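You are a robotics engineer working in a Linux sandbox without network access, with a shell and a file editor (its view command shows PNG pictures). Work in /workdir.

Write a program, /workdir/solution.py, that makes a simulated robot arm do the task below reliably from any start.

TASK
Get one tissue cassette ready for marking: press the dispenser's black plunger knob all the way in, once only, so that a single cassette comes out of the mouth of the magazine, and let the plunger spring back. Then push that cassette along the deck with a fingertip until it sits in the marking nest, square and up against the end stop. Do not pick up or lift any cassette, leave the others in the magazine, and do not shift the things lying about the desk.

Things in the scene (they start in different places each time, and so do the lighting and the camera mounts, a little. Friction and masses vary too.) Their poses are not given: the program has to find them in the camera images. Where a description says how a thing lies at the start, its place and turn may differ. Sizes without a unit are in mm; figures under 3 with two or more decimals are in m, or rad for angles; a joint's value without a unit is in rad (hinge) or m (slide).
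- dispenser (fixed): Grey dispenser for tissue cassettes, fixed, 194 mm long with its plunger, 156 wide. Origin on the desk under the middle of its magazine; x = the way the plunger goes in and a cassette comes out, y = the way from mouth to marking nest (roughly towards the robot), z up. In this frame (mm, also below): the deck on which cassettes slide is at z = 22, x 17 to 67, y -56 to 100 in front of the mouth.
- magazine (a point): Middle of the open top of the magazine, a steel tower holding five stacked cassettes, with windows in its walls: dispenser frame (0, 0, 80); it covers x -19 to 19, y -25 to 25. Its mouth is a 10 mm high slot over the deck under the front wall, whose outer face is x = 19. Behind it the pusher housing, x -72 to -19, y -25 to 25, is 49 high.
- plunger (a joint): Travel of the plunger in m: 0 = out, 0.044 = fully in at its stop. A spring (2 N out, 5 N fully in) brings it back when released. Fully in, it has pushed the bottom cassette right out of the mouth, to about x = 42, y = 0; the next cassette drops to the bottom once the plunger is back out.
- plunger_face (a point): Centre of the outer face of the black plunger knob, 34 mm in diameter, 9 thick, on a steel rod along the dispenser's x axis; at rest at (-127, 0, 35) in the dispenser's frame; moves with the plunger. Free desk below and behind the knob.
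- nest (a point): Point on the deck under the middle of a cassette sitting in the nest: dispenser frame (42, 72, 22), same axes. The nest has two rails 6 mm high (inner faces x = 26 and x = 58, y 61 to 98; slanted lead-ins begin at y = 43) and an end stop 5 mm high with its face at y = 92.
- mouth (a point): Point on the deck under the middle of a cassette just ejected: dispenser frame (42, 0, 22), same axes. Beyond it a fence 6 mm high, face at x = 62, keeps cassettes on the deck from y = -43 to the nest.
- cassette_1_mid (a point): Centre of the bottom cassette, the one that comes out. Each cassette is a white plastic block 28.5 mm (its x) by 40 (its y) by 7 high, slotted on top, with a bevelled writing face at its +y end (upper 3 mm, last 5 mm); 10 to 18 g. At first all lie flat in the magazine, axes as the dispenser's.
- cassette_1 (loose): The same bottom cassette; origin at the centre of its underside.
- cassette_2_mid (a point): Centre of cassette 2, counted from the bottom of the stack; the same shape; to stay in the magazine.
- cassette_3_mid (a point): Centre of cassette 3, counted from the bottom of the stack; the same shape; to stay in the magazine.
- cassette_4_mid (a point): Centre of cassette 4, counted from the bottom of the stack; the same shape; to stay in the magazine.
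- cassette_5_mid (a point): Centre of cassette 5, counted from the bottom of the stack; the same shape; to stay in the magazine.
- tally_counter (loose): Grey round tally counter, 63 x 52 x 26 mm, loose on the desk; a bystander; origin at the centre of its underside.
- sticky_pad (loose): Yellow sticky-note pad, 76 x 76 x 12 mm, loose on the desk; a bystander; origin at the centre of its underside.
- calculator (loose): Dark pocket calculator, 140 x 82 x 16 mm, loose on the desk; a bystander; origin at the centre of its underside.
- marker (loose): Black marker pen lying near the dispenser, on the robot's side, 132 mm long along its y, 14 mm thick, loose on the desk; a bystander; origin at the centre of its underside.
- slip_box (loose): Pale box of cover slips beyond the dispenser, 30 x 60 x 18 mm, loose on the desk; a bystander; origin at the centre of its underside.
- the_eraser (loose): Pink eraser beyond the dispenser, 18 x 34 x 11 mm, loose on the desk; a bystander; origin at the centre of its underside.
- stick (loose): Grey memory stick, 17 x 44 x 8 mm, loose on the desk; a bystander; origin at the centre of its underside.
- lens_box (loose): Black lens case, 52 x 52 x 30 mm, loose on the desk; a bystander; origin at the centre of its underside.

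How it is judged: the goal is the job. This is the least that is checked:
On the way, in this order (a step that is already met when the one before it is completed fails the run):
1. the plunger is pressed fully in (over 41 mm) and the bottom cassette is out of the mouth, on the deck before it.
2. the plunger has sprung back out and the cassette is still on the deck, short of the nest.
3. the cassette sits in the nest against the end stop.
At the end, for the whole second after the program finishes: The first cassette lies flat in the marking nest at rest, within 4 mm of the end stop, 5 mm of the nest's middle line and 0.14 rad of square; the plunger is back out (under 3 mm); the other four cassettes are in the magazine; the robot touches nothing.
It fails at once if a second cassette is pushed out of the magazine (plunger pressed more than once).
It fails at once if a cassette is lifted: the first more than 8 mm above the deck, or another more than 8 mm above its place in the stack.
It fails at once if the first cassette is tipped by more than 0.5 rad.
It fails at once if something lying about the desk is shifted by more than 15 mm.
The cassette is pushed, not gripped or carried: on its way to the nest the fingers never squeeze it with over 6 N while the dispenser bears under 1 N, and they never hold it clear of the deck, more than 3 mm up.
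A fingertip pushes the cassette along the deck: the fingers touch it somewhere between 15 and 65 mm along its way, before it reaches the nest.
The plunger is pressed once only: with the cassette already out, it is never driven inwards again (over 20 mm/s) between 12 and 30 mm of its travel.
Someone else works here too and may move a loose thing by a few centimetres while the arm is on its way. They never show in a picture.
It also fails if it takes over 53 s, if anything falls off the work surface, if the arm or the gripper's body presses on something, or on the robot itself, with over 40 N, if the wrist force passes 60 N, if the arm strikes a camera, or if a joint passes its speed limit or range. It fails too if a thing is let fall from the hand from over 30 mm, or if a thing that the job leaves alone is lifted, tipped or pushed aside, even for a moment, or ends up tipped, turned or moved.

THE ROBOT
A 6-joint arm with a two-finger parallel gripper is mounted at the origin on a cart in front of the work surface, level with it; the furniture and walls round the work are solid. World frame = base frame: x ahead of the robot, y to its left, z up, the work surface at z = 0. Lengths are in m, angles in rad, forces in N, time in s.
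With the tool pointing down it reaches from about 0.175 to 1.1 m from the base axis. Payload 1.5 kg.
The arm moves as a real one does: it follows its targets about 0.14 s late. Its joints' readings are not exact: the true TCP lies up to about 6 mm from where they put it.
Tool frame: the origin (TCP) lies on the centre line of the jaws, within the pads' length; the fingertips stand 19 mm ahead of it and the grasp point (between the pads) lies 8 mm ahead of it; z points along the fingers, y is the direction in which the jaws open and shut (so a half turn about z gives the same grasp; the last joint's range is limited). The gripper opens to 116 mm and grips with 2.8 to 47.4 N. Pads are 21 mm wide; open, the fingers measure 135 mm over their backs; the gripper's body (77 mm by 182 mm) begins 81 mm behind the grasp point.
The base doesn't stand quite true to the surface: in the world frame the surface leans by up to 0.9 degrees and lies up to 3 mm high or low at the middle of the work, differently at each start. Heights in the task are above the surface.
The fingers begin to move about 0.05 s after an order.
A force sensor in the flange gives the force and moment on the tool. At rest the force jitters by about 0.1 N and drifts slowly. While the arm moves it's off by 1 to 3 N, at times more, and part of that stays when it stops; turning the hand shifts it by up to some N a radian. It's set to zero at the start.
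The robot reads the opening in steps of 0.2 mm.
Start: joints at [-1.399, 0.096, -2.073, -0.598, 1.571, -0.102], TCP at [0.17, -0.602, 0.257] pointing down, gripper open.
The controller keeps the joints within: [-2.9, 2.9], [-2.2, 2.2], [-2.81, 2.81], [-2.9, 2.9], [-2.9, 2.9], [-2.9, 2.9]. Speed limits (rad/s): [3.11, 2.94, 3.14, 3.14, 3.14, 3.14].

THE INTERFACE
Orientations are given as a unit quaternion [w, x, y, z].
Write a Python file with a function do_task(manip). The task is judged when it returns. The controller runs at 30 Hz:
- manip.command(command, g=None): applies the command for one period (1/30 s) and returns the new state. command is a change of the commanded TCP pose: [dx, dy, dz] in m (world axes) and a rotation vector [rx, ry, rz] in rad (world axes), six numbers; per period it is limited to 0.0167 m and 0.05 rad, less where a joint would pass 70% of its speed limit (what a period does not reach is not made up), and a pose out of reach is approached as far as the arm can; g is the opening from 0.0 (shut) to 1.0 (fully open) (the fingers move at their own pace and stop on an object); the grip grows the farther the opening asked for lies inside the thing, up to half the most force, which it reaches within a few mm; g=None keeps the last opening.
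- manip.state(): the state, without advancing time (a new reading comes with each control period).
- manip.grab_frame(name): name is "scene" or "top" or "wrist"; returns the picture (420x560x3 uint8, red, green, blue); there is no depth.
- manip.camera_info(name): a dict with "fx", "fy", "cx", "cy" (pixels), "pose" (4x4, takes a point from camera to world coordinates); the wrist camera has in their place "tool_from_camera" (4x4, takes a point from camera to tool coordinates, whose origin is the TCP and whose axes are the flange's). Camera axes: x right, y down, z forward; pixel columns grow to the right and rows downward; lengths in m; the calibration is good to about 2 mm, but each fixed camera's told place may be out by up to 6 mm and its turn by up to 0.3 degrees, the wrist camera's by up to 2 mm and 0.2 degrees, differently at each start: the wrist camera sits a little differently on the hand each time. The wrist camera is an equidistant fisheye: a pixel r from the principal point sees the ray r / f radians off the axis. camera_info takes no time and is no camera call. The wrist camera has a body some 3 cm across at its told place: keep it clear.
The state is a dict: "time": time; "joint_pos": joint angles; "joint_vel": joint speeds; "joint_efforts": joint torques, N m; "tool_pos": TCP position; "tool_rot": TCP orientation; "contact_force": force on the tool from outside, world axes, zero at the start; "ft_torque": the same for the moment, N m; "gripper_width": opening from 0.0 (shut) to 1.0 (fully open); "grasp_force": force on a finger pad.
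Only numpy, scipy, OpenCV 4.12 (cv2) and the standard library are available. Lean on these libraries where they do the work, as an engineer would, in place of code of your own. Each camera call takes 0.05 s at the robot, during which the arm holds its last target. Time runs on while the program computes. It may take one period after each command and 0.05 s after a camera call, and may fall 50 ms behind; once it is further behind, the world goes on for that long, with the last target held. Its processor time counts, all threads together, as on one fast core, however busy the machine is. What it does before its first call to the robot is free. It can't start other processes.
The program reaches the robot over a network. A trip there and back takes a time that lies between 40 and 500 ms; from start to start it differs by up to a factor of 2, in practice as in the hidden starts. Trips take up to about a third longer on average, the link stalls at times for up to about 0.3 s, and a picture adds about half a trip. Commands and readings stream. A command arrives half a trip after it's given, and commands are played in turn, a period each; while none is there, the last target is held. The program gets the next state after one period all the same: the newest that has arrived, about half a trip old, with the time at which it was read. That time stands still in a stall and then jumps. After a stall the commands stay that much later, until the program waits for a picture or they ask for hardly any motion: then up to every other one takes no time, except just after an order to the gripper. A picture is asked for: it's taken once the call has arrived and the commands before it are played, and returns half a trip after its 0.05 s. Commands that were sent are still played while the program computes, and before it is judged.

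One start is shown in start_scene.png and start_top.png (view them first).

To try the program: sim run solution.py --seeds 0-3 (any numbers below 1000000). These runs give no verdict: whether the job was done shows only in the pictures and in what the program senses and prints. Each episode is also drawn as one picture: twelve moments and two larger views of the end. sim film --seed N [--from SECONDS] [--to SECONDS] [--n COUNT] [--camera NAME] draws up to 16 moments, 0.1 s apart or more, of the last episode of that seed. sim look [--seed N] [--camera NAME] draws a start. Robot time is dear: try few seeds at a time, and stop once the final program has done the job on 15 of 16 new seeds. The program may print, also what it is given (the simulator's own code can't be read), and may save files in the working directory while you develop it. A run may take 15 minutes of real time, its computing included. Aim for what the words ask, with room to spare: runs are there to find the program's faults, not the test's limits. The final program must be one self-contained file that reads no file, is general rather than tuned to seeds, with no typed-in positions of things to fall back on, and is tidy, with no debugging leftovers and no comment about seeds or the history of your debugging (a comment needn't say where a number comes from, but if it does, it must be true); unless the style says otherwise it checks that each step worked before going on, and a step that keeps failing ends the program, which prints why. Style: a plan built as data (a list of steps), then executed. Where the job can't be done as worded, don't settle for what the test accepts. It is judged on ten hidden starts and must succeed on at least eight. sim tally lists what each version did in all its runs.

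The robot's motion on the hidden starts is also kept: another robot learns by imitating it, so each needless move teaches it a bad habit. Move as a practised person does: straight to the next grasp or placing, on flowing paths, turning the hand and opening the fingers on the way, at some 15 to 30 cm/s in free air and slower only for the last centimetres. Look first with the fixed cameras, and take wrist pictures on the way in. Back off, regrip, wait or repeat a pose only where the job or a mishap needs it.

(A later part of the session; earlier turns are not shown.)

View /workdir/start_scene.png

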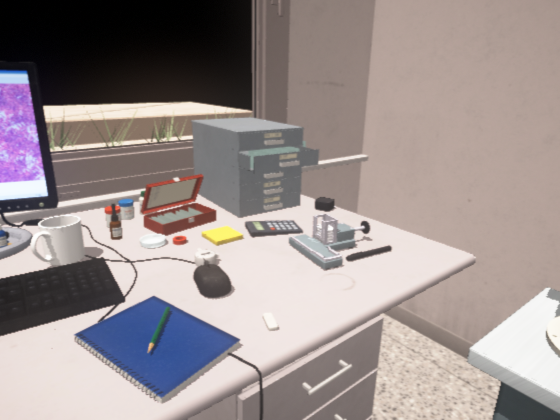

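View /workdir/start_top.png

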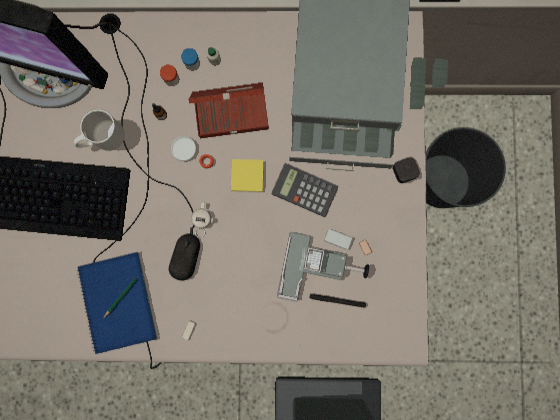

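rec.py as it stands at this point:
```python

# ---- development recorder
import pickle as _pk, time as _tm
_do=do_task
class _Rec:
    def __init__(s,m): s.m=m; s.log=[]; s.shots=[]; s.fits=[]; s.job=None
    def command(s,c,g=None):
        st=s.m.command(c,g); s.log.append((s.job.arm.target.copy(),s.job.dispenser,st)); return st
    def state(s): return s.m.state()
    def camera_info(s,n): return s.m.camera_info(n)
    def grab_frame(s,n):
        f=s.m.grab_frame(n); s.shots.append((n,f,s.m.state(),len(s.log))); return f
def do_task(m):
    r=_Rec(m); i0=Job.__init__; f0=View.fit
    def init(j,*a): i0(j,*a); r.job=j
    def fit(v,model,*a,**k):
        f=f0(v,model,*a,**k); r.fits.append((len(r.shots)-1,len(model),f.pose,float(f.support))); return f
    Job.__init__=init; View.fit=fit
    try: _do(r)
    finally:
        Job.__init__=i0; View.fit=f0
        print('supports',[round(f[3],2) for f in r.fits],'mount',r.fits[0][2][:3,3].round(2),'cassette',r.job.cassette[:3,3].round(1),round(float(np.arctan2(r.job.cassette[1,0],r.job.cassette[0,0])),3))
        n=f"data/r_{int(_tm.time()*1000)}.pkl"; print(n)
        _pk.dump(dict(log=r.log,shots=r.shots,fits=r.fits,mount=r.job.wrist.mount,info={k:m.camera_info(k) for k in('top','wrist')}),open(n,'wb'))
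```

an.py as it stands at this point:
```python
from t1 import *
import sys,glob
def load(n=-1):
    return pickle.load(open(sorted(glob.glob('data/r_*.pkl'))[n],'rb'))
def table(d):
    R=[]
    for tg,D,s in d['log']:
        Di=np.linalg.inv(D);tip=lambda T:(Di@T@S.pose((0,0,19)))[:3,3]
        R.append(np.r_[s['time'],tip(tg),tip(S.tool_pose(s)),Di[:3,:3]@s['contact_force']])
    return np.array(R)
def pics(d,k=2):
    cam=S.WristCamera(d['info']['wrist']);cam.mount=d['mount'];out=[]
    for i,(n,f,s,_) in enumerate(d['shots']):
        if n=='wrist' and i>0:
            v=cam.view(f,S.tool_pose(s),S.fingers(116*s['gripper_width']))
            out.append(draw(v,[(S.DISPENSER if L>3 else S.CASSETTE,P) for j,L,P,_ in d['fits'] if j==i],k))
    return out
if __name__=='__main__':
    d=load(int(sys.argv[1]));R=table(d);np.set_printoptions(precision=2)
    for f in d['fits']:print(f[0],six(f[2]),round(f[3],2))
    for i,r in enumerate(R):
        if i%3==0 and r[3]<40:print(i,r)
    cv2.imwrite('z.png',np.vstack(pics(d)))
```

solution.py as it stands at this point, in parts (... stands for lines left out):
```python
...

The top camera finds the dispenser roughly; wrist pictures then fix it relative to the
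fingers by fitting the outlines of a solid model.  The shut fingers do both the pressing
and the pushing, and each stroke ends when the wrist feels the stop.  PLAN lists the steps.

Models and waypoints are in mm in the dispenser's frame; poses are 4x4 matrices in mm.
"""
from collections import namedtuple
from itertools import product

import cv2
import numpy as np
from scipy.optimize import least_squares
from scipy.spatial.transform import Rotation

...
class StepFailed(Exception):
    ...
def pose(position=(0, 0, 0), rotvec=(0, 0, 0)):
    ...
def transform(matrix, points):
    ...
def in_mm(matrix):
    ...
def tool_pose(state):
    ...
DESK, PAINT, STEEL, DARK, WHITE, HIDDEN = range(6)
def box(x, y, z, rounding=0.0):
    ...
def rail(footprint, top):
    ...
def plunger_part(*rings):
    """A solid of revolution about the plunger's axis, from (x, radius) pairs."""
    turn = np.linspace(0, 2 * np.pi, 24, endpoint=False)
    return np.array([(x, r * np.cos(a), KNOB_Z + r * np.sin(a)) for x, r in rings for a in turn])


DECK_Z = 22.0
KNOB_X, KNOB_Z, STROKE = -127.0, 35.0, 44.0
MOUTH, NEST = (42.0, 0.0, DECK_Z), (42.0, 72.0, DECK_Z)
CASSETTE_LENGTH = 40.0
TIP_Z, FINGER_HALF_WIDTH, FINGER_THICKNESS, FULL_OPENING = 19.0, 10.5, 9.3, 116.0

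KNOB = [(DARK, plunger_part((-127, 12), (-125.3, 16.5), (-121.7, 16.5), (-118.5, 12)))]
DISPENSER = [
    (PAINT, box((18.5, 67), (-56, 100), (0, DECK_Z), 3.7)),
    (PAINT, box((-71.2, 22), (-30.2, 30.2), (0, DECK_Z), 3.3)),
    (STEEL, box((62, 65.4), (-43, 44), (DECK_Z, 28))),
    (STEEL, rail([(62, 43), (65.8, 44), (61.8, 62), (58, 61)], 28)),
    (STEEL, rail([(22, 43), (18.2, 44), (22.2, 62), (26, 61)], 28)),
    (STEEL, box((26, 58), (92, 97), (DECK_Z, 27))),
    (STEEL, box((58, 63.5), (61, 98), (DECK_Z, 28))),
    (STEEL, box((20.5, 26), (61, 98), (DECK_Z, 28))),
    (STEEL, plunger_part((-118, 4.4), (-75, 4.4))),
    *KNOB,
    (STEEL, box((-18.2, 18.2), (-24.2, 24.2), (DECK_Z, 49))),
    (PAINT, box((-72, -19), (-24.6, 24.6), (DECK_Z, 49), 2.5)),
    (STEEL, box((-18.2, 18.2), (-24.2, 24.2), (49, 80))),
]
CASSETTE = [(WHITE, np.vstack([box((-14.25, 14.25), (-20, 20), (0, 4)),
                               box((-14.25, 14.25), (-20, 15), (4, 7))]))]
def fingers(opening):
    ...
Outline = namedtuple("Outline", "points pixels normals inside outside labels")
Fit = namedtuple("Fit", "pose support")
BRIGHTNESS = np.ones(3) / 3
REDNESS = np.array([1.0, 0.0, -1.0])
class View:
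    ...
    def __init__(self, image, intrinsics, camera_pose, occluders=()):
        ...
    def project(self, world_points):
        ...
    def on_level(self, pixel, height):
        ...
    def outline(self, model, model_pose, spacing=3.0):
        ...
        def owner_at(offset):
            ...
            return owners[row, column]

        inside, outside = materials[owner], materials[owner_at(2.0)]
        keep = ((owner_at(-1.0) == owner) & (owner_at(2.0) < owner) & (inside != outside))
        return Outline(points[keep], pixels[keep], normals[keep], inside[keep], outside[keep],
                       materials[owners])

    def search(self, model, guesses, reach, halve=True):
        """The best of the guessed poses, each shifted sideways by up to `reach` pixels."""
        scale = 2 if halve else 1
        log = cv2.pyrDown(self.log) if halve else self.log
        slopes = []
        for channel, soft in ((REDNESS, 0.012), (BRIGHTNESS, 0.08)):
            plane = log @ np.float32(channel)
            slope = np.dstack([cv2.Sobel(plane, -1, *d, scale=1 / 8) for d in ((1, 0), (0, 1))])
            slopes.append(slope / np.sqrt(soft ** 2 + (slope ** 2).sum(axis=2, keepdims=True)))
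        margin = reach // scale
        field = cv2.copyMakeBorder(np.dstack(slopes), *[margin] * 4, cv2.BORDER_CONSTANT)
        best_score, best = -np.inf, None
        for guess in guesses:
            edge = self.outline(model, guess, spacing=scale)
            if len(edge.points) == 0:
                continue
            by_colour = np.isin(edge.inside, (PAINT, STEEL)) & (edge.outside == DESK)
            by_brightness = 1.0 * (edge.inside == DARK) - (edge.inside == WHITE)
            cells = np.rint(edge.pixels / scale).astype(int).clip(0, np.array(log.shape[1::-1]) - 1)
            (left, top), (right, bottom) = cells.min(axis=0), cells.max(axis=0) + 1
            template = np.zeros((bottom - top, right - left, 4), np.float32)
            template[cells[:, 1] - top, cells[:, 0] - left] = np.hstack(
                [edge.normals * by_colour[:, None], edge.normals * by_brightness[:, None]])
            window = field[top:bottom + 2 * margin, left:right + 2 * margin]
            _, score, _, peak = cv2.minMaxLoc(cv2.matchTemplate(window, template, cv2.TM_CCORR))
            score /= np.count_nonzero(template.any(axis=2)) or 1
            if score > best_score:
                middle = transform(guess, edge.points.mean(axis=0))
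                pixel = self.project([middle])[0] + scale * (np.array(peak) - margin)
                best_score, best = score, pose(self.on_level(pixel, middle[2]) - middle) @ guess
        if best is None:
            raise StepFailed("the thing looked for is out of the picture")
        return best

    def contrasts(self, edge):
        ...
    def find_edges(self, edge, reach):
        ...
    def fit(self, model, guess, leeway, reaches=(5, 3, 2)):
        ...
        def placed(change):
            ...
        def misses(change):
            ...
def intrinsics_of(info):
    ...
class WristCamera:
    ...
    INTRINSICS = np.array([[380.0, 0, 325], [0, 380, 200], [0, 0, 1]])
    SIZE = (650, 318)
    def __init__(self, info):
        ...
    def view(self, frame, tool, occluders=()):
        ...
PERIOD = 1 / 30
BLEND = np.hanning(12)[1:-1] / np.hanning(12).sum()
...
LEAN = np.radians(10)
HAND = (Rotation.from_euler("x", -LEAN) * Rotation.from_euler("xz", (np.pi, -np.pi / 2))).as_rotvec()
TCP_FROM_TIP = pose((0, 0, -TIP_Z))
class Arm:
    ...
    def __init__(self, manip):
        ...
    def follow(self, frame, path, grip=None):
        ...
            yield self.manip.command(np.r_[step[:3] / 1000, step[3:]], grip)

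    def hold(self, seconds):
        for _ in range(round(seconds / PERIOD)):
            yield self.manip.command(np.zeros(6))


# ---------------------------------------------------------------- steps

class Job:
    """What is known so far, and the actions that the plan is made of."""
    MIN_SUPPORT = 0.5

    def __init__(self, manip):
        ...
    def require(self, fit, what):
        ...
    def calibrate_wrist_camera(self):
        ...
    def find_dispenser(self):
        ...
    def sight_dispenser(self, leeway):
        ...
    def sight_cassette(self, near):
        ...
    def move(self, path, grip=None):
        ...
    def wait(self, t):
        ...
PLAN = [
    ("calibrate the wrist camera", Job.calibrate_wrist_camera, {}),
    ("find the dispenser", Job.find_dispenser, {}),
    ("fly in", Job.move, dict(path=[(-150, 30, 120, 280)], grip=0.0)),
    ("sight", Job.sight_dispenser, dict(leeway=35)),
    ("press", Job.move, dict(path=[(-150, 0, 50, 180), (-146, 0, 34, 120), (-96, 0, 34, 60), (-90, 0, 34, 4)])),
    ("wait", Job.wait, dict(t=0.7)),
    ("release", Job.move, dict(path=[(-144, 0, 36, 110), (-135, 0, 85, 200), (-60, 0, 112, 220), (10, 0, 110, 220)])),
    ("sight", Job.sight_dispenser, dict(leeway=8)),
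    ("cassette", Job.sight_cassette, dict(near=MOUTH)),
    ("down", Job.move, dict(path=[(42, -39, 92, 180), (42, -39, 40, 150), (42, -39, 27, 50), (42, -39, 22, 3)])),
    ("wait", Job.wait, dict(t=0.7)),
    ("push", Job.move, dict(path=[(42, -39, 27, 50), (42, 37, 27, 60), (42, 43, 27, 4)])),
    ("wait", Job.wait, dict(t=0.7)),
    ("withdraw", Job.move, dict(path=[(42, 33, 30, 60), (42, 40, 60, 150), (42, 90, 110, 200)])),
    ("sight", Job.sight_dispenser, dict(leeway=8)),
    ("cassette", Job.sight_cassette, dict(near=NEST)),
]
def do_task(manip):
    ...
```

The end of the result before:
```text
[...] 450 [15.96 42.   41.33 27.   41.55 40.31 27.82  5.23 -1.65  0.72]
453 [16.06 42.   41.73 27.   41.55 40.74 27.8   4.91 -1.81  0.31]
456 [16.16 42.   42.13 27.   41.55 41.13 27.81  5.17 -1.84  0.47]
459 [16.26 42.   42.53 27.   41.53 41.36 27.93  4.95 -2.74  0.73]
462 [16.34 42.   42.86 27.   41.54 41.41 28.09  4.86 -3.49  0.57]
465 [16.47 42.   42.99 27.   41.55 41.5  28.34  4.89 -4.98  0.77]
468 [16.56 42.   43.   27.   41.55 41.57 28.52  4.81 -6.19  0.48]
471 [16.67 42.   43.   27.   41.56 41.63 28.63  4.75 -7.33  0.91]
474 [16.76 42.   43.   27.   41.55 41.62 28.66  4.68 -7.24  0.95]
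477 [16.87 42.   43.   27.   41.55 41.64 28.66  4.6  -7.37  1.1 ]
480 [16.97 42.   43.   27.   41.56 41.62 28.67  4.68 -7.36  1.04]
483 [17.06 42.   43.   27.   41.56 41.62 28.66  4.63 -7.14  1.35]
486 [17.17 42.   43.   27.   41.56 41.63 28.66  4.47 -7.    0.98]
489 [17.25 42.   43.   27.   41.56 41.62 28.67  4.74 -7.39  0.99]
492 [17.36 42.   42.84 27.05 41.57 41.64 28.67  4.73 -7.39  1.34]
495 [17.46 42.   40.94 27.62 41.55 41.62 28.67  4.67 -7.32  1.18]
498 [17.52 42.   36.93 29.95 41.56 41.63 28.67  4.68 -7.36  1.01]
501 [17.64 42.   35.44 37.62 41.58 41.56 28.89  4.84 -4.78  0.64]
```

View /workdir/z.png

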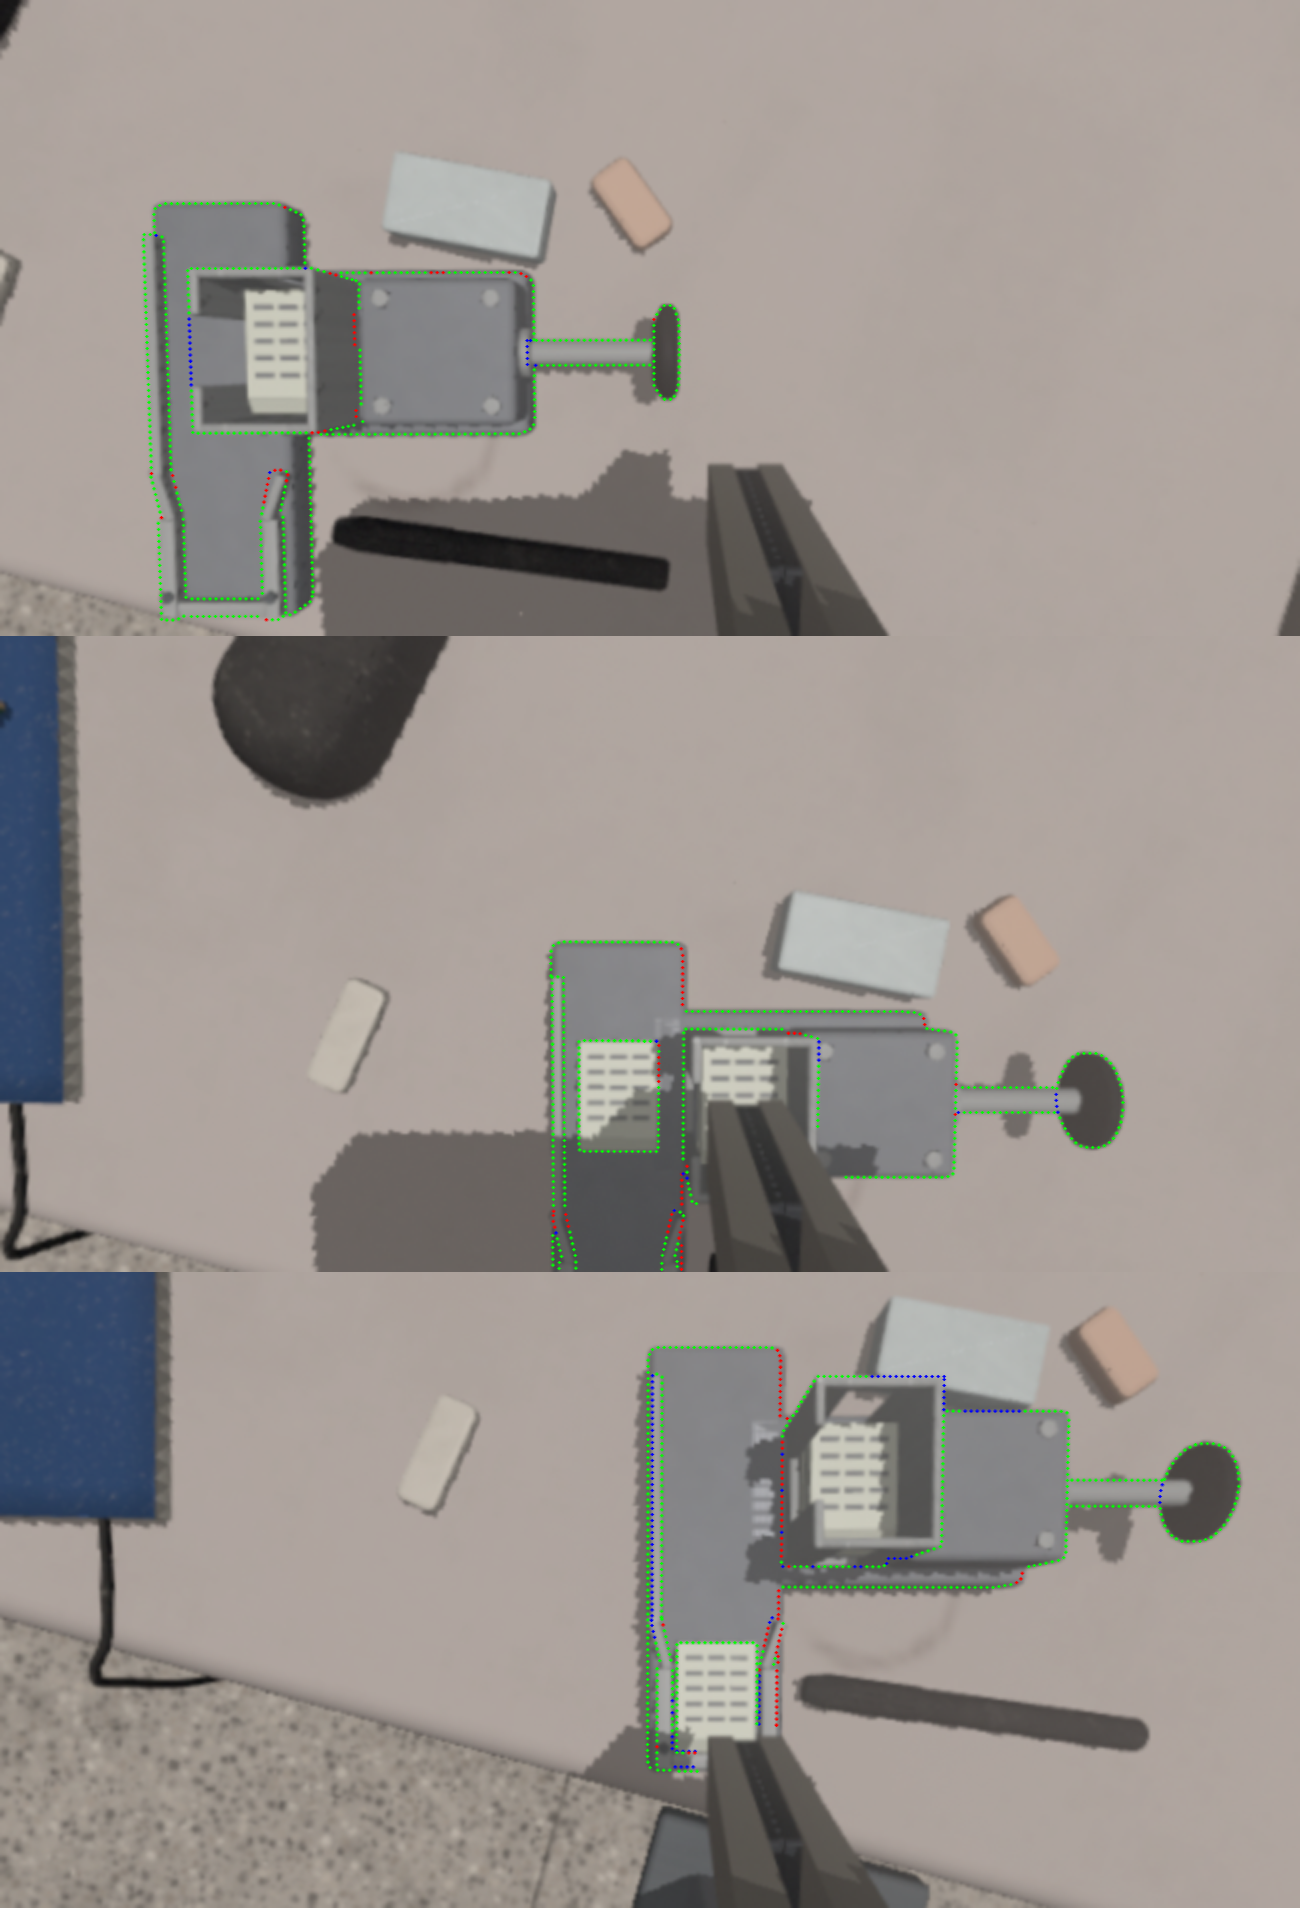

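```bash
cd /workdir; python3 - <<'E'
s=open('solution.py').read()
a=s.index('# ---------------------------------------------------------------- steps')
s=s[:a]+'''# ---------------------------------------------------------------- actions

MIN_SUPPORT = 0.4       # share of an outline that must be seen for a thing to count as found
CREEP_SPEED = 4.0       # mm/s over the last millimetres before a stop
STOP_FORCE = 3.0        # N of extra resistance that tells of a stop
JAM_FORCE = 25.0        # N of resistance that ends a stroke wherever it is


def recognised(fit, what):
    if fit.support < MIN_SUPPORT:
        raise StepFailed(f"{what} not recognised ({fit.support:.0%} of the outline found)")
    return fit.pose


class Job:
    """What is known so far, and the actions that the plan is made of."""

    def __init__(self, manip):
        self.manip = manip
        self.arm = Arm(manip)
        self.wrist = WristCamera(manip.camera_info("wrist"))
        self.dispenser = None   # its pose in the world
        self.cassette = None    # its pose in the dispenser's frame

    def calibrate_wrist_camera(self):
        """Correct the camera's mount by where it sees the open fingers."""
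        view = self.wrist.view(self.manip.grab_frame("wrist"), np.eye(4))
        model = fingers(FULL_OPENING * self.manip.state()["gripper_width"])
        fit = view.fit(model, np.eye(4), (2, 2, 2, 0, 0, 0), reaches=(7, 3, 2))
        self.wrist.mount = np.linalg.inv(recognised(fit, "fingers")) @ self.wrist.mount

    def find_dispenser(self):
        """Search the top picture for the dispenser, its y axis roughly towards the robot."""
        info = self.manip.camera_info("top")
        view = View(self.manip.grab_frame("top"), intrinsics_of(info), in_mm(info["pose"]))
        middle = view.on_level((info["cx"], info["cy"]), 0)
        guesses = [pose(middle, (0, 0, yaw)) for yaw in np.radians(np.arange(45, 136, 5))]
        found = view.search(DISPENSER, guesses, reach=200)
        fit = view.fit(DISPENSER, found, (10, 10, 0, 0, 0, 0.1), reaches=(3, 2))
        self.dispenser = recognised(fit, "dispenser")

    def sight_dispenser(self, reach):
        """Refit the dispenser in a wrist picture, within `reach` pixels of where it is expected."""
        self.arm.settle()
        frame = self.manip.grab_frame("wrist")
        state = self.manip.state()
        view = self.wrist.view(frame, tool_pose(state), fingers(FULL_OPENING * state["gripper_width"]))
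        guesses = [self.dispenser @ pose(rotvec=(0, 0, yaw)) for yaw in (-0.04, 0, 0.04)]
        fit = view.fit(DISPENSER, view.search(DISPENSER, guesses, reach), (10, 10, 10, 0.005, 0.005, 0.05))
        self.dispenser = recognised(fit, "dispenser")
        return view

    def survey_deck(self, span):
        """Check that the plunger is out, and find the cassette in this span of y on the deck."""
        view = self.sight_dispenser(reach=16)
        knob = recognised(view.fit(KNOB, self.dispenser, (3, 0.5, 0, 0, 0, 0)), "released plunger")
        travel = (np.linalg.inv(self.dispenser) @ knob)[0, 3]
        if travel > 3:
            raise StepFailed(f"the plunger is still {travel:.1f} mm in")
        guesses = [self.dispenser @ pose((LANE_X, y, DECK_Z), (0, 0, yaw))
                   for y in np.arange(span[0], span[1] + 1, 15) for yaw in (-0.15, 0, 0.15)]
        fit = view.fit(CASSETTE, view.search(CASSETTE, guesses, reach=12), (5, 5, 0, 0, 0, 0.1))
        self.cassette = np.linalg.inv(self.dispenser) @ recognised(fit, "cassette")

    def check_nest(self, span):
        """Check that the cassette lies square in the nest, against the end stop."""
        self.survey_deck(span)
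        aside, short = self.cassette[0, 3] - LANE_X, NEST_Y - self.cassette[1, 3]
        skew = np.arctan2(self.cassette[1, 0], self.cassette[0, 0])
        report = f"{short:.1f} mm short of the stop, {aside:.1f} mm aside, {skew:.3f} rad askew"
        if abs(short) > 2 or abs(aside) > 3.5 or abs(skew) > 0.11:
            raise StepFailed(f"the cassette is {report}")
        print(f"The cassette is in the nest: {report}.")

    def move(self, path, grip=None):
        for _ in self.arm.follow(self.dispenser, path, grip):
            pass

    def stroke(self, path, direction, overtravel):
        """Follow a path that ends at a stop, then creep on until the wrist feels the stop.

        The arm gives way a little under load, so the creep begins just beyond the stop.
        """
        *stop, speed = path[-1]
        stop, direction = np.array(stop), np.array(direction)
        path = [*path[:-1], (*(stop + direction), speed), (*(stop + overtravel * direction), CREEP_SPEED)]
        heading, stop = self.dispenser[:3, :3] @ direction, transform(self.dispenser, stop)
        at_rest = -heading @ self.manip.state()["contact_force"]
        sliding = deque([at_rest], maxlen=5)
        for state in chain(self.arm.follow(self.dispenser, path), self.arm.hold(1.0)):
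            resistance = -heading @ state["contact_force"]
            gap = heading @ (stop - transform(tool_pose(state), (0, 0, TIP_Z)))
            if gap < 2 and resistance - np.median(sliding) > STOP_FORCE:
                return
            if resistance - at_rest > JAM_FORCE:
                raise StepFailed(f"jammed {gap:.1f} mm before the stop")
            if gap > 3:
                sliding.append(resistance)
        raise StepFailed("the stop was not felt")

    def stroke_from_behind_cassette(self, approach, path, direction, overtravel):
        """As `stroke`, after an approach whose y is measured from the cassette's middle."""
        approach = [(x, y + self.cassette[1, 3], z, speed) for x, y, z, speed in approach]
        self.stroke(approach + path, direction, overtravel)


# ---------------------------------------------------------------- plan
# Waypoints are (x, y, z, speed in mm/s) of the middle of the shut fingertips.

PRESS_Z = KNOB_Z - 1
PRESSED_X = KNOB_X + STROKE - FINGER_THICKNESS
PUSH_Z = DECK_Z + 2.2 + FINGER_HALF_WIDTH * np.sin(LEAN)    # leading edge 2.2 mm over the deck
SEATED_Y = NEST_Y - CASSETTE_LENGTH / 2 - FINGER_HALF_WIDTH

# A step that fails is tried again, after its remedy, until its tries are used up.
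Step = namedtuple("Step", "name action arguments tries remedy", defaults=({}, 1, ()))

SEAT_CASSETTE = [
    Step("push the cassette into the nest", Job.stroke_from_behind_cassette, dict(
        approach=[(LANE_X, -41, 92, 200), (LANE_X, -42, 38, 160), (LANE_X, -40, PUSH_Z, 60),
                  (LANE_X, -32, PUSH_Z, 40)],
        path=[(LANE_X, SEATED_Y - 8, PUSH_Z, 70), (LANE_X, SEATED_Y, PUSH_Z, 30)],
        direction=(0, 1, 0), overtravel=5)),
    Step("withdraw", Job.move, dict(
        path=[(LANE_X, SEATED_Y - 5, 29, 50), (LANE_X, SEATED_Y - 3, 55, 150), (LANE_X, 100, 110, 220)])),
]

PLAN = [
    Step("calibrate the wrist camera", Job.calibrate_wrist_camera, tries=3),
    Step("find the dispenser", Job.find_dispenser, tries=3),
    Step("reach over the knob, shutting the fingers", Job.move, dict(
        path=[(-150, 30, 120, 280)], grip=0.0)),
    Step("sight the dispenser", Job.sight_dispenser, dict(reach=50), tries=3),
    Step("press the plunger", Job.stroke, dict(
        path=[(-150, 0, 50, 180), (-146, 0, PRESS_Z, 110), (PRESSED_X - 8, 0, PRESS_Z, 65),
              (PRESSED_X, 0, PRESS_Z, 30)],
        direction=(1, 0, 0), overtravel=6)),
    Step("let the plunger out and cross the magazine", Job.move, dict(
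        path=[(-143, 0, 38, 110), (-136, 0, 72, 180), (-90, 0, 102, 230), (10, 0, 110, 230)])),
    Step("find the ejected cassette", Job.survey_deck, dict(span=(-15, 30)), tries=3),
    *SEAT_CASSETTE,
    Step("check the nest", Job.check_nest, dict(span=(12, NEST_Y)), tries=2, remedy=SEAT_CASSETTE),
]


def execute(job, steps):
    for step in steps:
        for tries_left in reversed(range(step.tries)):
            try:
                step.action(job, **step.arguments)
                break
            except StepFailed as failure:
                if not tries_left:
                    raise StepFailed(f"could not {step.name}: {failure}") from None
                print(f"Trying again to {step.name}: {failure}.")
                execute(job, step.remedy)


def do_task(manip):
    try:
        execute(Job(manip), PLAN)
    except StepFailed as failure:
        print(f"Stopped, {failure}.")
'''
s=s.replace('''            yield self.manip.command(np.zeros(6))
''','''            yield self.manip.command(np.zeros(6))

    def settle(self):
        """Let the arm catch up, so that a picture and a reading show the same pose."""
        for _ in self.hold(0.13):
            pass
''')
s=s.replace("import namedtuple\nfrom itertools import product","import deque, namedtuple\nfrom itertools import chain, product")
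s=s.replace("MOUTH, NEST = (42.0, 0.0, DECK_Z), (42.0, 72.0, DECK_Z)","LANE_X, NEST_Y = 42.0, 72.0")
s=s.replace("reach, halve=True):","reach):").replace("""        scale = 2 if halve else 1
        log = cv2.pyrDown(self.log) if halve else self.log
""","""        scale, log = 2, cv2.pyrDown(self.log)
""")
open('solution.py','w').write(s)
r=open('rec.py').read()
r=r.replace(",'cassette',r.job.cassette[:3,3].round(1),round(float(np.arctan2(r.job.cassette[1,0],r.job.cassette[0,0])),3))",")").replace("len(model),f.pose","(len(model) if model is not KNOB else 0),f.pose")
open('rec.py','w').write(r)
r=open('an.py').read().replace("S.DISPENSER if L>3 else S.CASSETTE","S.DISPENSER if L>3 else S.CASSETTE if L else S.KNOB")
open('an.py','w').write(r)
E
cat > summ.py <<'E'
from an import *
np.set_printoptions(precision=1)
ims=[]
for n in range(-int(sys.argv[1]),0):
    d=load(n);R=table(d);sh=d['shots'];ix=[s[3] for s in sh]
    D=[f for f in d['fits'] if f[1]>4]
    print('run',n,'disp',six(D[1][2]),'d2',six(np.linalg.inv(D[1][2])@D[2][2]),'d3',six(np.linalg.inv(D[2][2])@D[-1][2]),'qd',[round(float(np.abs(s[2]['joint_vel']).max()),3) for s in sh[2:]],'trip',round(sh[1][2]['time']-sh[0][2]['time'],2))
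    for f in d['fits']:
        if f[1]<2:
            Dv=[g for g in D if g[0]==f[0]][0];print('   ',['knob','cas'][f[1]],six(np.linalg.inv(Dv[2])@f[2])[[0,1,5]],round(f[3],2),end='')
    A=R[ix[2]:ix[3]];A=A[A[:,6]<45];i=A[:,4].argmax();print('\n    press stop',A[i,4:7],'cmd',A[:,1].max().round(1),'F',(A[:,7].min()-R[ix[2],7]).round(1),end='')
    A=R[ix[3]:ix[4]];A=A[A[:,6]<34];i=A[:,5].argmax();B=A[(A[:,5]>-31)&(A[:,5]<38)&(np.arange(len(A))<i)]
    print(' | push stop',A[i,4:7],'cmd',A[:,2].max().round(1),'F',(A[:,8].min()-R[ix[3],8]).round(1),'z',B[:,6].min().round(1),B[:,6].max().round(1),'x',B[:,4].min().round(1),B[:,4].max().round(1),'Fz',(A[:,9].max()-R[ix[3],9]).round(1))
    p=pics(d,2);ims.append(np.hstack([p[0][150:,120:800],p[1][200:,480:1200][:436].repeat(1,0) if 0 else p[1][150:,500:1180],p[-1][30:516,600:1280]]))
for k in range(0,len(ims),4):cv2.imwrite(f'z{k//4}.png',np.vstack(ims[k:k+4]))
E
cat solution.py rec.py > dev_run.py; sim run dev_run.py --seeds 9,2,5,11 || sim run dev_run.py --seeds 8-11; python3 summ.py 4
```

View /workdir/z0.png

```text
seed 9: ran (13.84 s, 0.38 s of it while the program computed)
  peaks (forces smoothed over 0.04 s; joint_speed as a share of its limit): {'wrist_N': 11.65, 'joint_speed': 0.2}
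  printed:
    The cassette is in the nest: -0.2 mm short of the stop, -1.5 mm aside, 0.004 rad askew.
    supports [0.94, 0.72, 0.83, 0.78, 0.91, 0.98, 0.62, 0.92, 0.75] mount [ 0.09  0.14 -0.75]
    data/r_1799221851450.pkl
seed 2: ran (14.16 s, 0.37 s of it while the program computed)
  peaks (forces smoothed over 0.04 s; joint_speed as a share of its limit): {'wrist_N': 13.81, 'joint_speed': 0.23}
  printed:
    The cassette is in the nest: 0.2 mm short of the stop, -0.3 mm aside, 0.002 rad askew.
    supports [0.87, 0.92, 0.88, 0.84, 0.91, 0.86, 0.77, 0.92, 0.95] mount [-1.5  -0.46 -0.55]
    data/r_1799221853274.pkl
seed 5: ran (13.57 s, 0.42 s of it while the program computed)
  peaks (forces smoothed over 0.04 s; joint_speed as a share of its limit): {'wrist_N': 12.94, 'joint_speed': 0.28}
  printed:
    The cassette is in the nest: 0.4 mm short of the stop, -0.7 mm aside, -0.009 rad askew.
    supports [0.96, 0.76, 0.71, 0.75, 0.86, 1.0, 0.74, 0.85, 0.98] mount [ 1.45 -0.31 -0.03]
    data/r_1799221850990.pkl
seed 11: ran (17.77 s, 0.43 s of it while the program computed)
  peaks (forces smoothed over 0.04 s; joint_speed as a share of its limit): {'wrist_N': 16.91, 'joint_speed': 0.31}
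  printed:
    Trying again to check the nest: the cassette is -6.4 mm short of the stop, -0.4 mm aside, -0.014 rad askew.
    Stopped, could not push the cassette into the nest: the stop was not felt.
    supports [0.93, 0.96, 0.92, 0.88, 0.88, 0.95, 0.72, 0.92, 0.85] mount [-1.48 -0.1  -0.01]
    data/r_1799221856087.pkl
seed 2 drawn, picture: /workdir/pics/film_7_2.png
seed 5 drawn, picture: /workdir/pics/film_7_5.png
seed 9 drawn, picture: /workdir/pics/film_7_9.png
seed 11 drawn, picture: /workdir/pics/film_7_11.png
4 run
run -4 disp [515.9  33.9   0.9  -0.3  -0.5  82.9] d2 [ 1.5  0.9  0.9 -1.1 -0.4 -0.1] d3 [-1.   2.6 -1.6  0.8  0.2 -0. ] qd [0.038, 0.017, 0.047] trip 0.36
    knob [-0.1  0.1 -0. ] 0.86    cas [41.5  0.3  0. ] 1.0    knob [-0.1  0.1 -0. ] 0.85    cas [41.3 71.6 -0.5] 0.98
    press stop [-92.5  -2.6  35.7] cmd -89.5 F -11.1 | push stop [41.7 43.1 33.2] cmd 59.5 F -7.2 z 25.3 26.8 x 41.4 41.8 Fz 1.2
run -3 disp [663.7  62.4   3.5  -0.1   0.7  99.6] d2 [ 1.   0.2 -0.7 -0.4  0.1 -0.1] d3 [ 0.1 -0.1  0.6  0.8 -0.5  0.1] qd [0.01, 0.009, 0.007] trip 0.18
    knob [ 0.  0. -0.] 0.91    cas [42.   0.6 -0. ] 0.98    knob [-0.1  0.1 -0. ] 0.92    cas [40.5 72.2  0.2] 0.75
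    press stop [-91.6  -1.3  34.9] cmd -88.5 F -10.4 | push stop [41.6 41.9 32.8] cmd 53.4 F -7.5 z 25.0 26.8 x 41.2 43.7 Fz 3.0
run -2 disp [573.6 -32.    0.2  -0.3  -0.4  76. ] d2 [ 3.1 -0.6  1.6 -0.9 -0.3 -0.1] d3 [-1.6  2.5 -1.8  0.9  0.2 -0. ] qd [0.012, 0.014, 0.018] trip 0.22
    knob [-0.   0.2 -0. ] 0.91    cas [41.5  0.4 -0.1] 0.86    knob [-0. -0.  0.] 0.92    cas [41.8 71.8  0.1] 0.95
    press stop [-91.2  -1.3  35.8] cmd -87.9 F -12.5 | push stop [41.7 43.3 33.2] cmd 64.2 F -7.2 z 24.5 26.9 x 41.5 41.7 Fz 0.9
run -1 disp [473.5  64.2  -1.   -0.7   0.5  73.8] d2 [ 3.9  0.   0.5 -0.5 -0.4 -0. ] d3 [-2.   1.1 -0.2  0.6  0.   0. ] qd [0.015, 0.026, 0.021] trip 0.17
    knob [0.1 0.3 0. ] 0.88    cas [41.7  0.3 -0.1] 0.95    knob [ 0.   0.2 -0. ] 0.92    cas [41.6 78.3 -0.8] 0.85
    press stop [-91.   -0.   35.4] cmd -88.3 F -14.3 | push stop [41.9 42.  32.9] cmd 52.4 F -6.3 z 24.9 26.8 x 41.4 42.3 Fz 0.8
```

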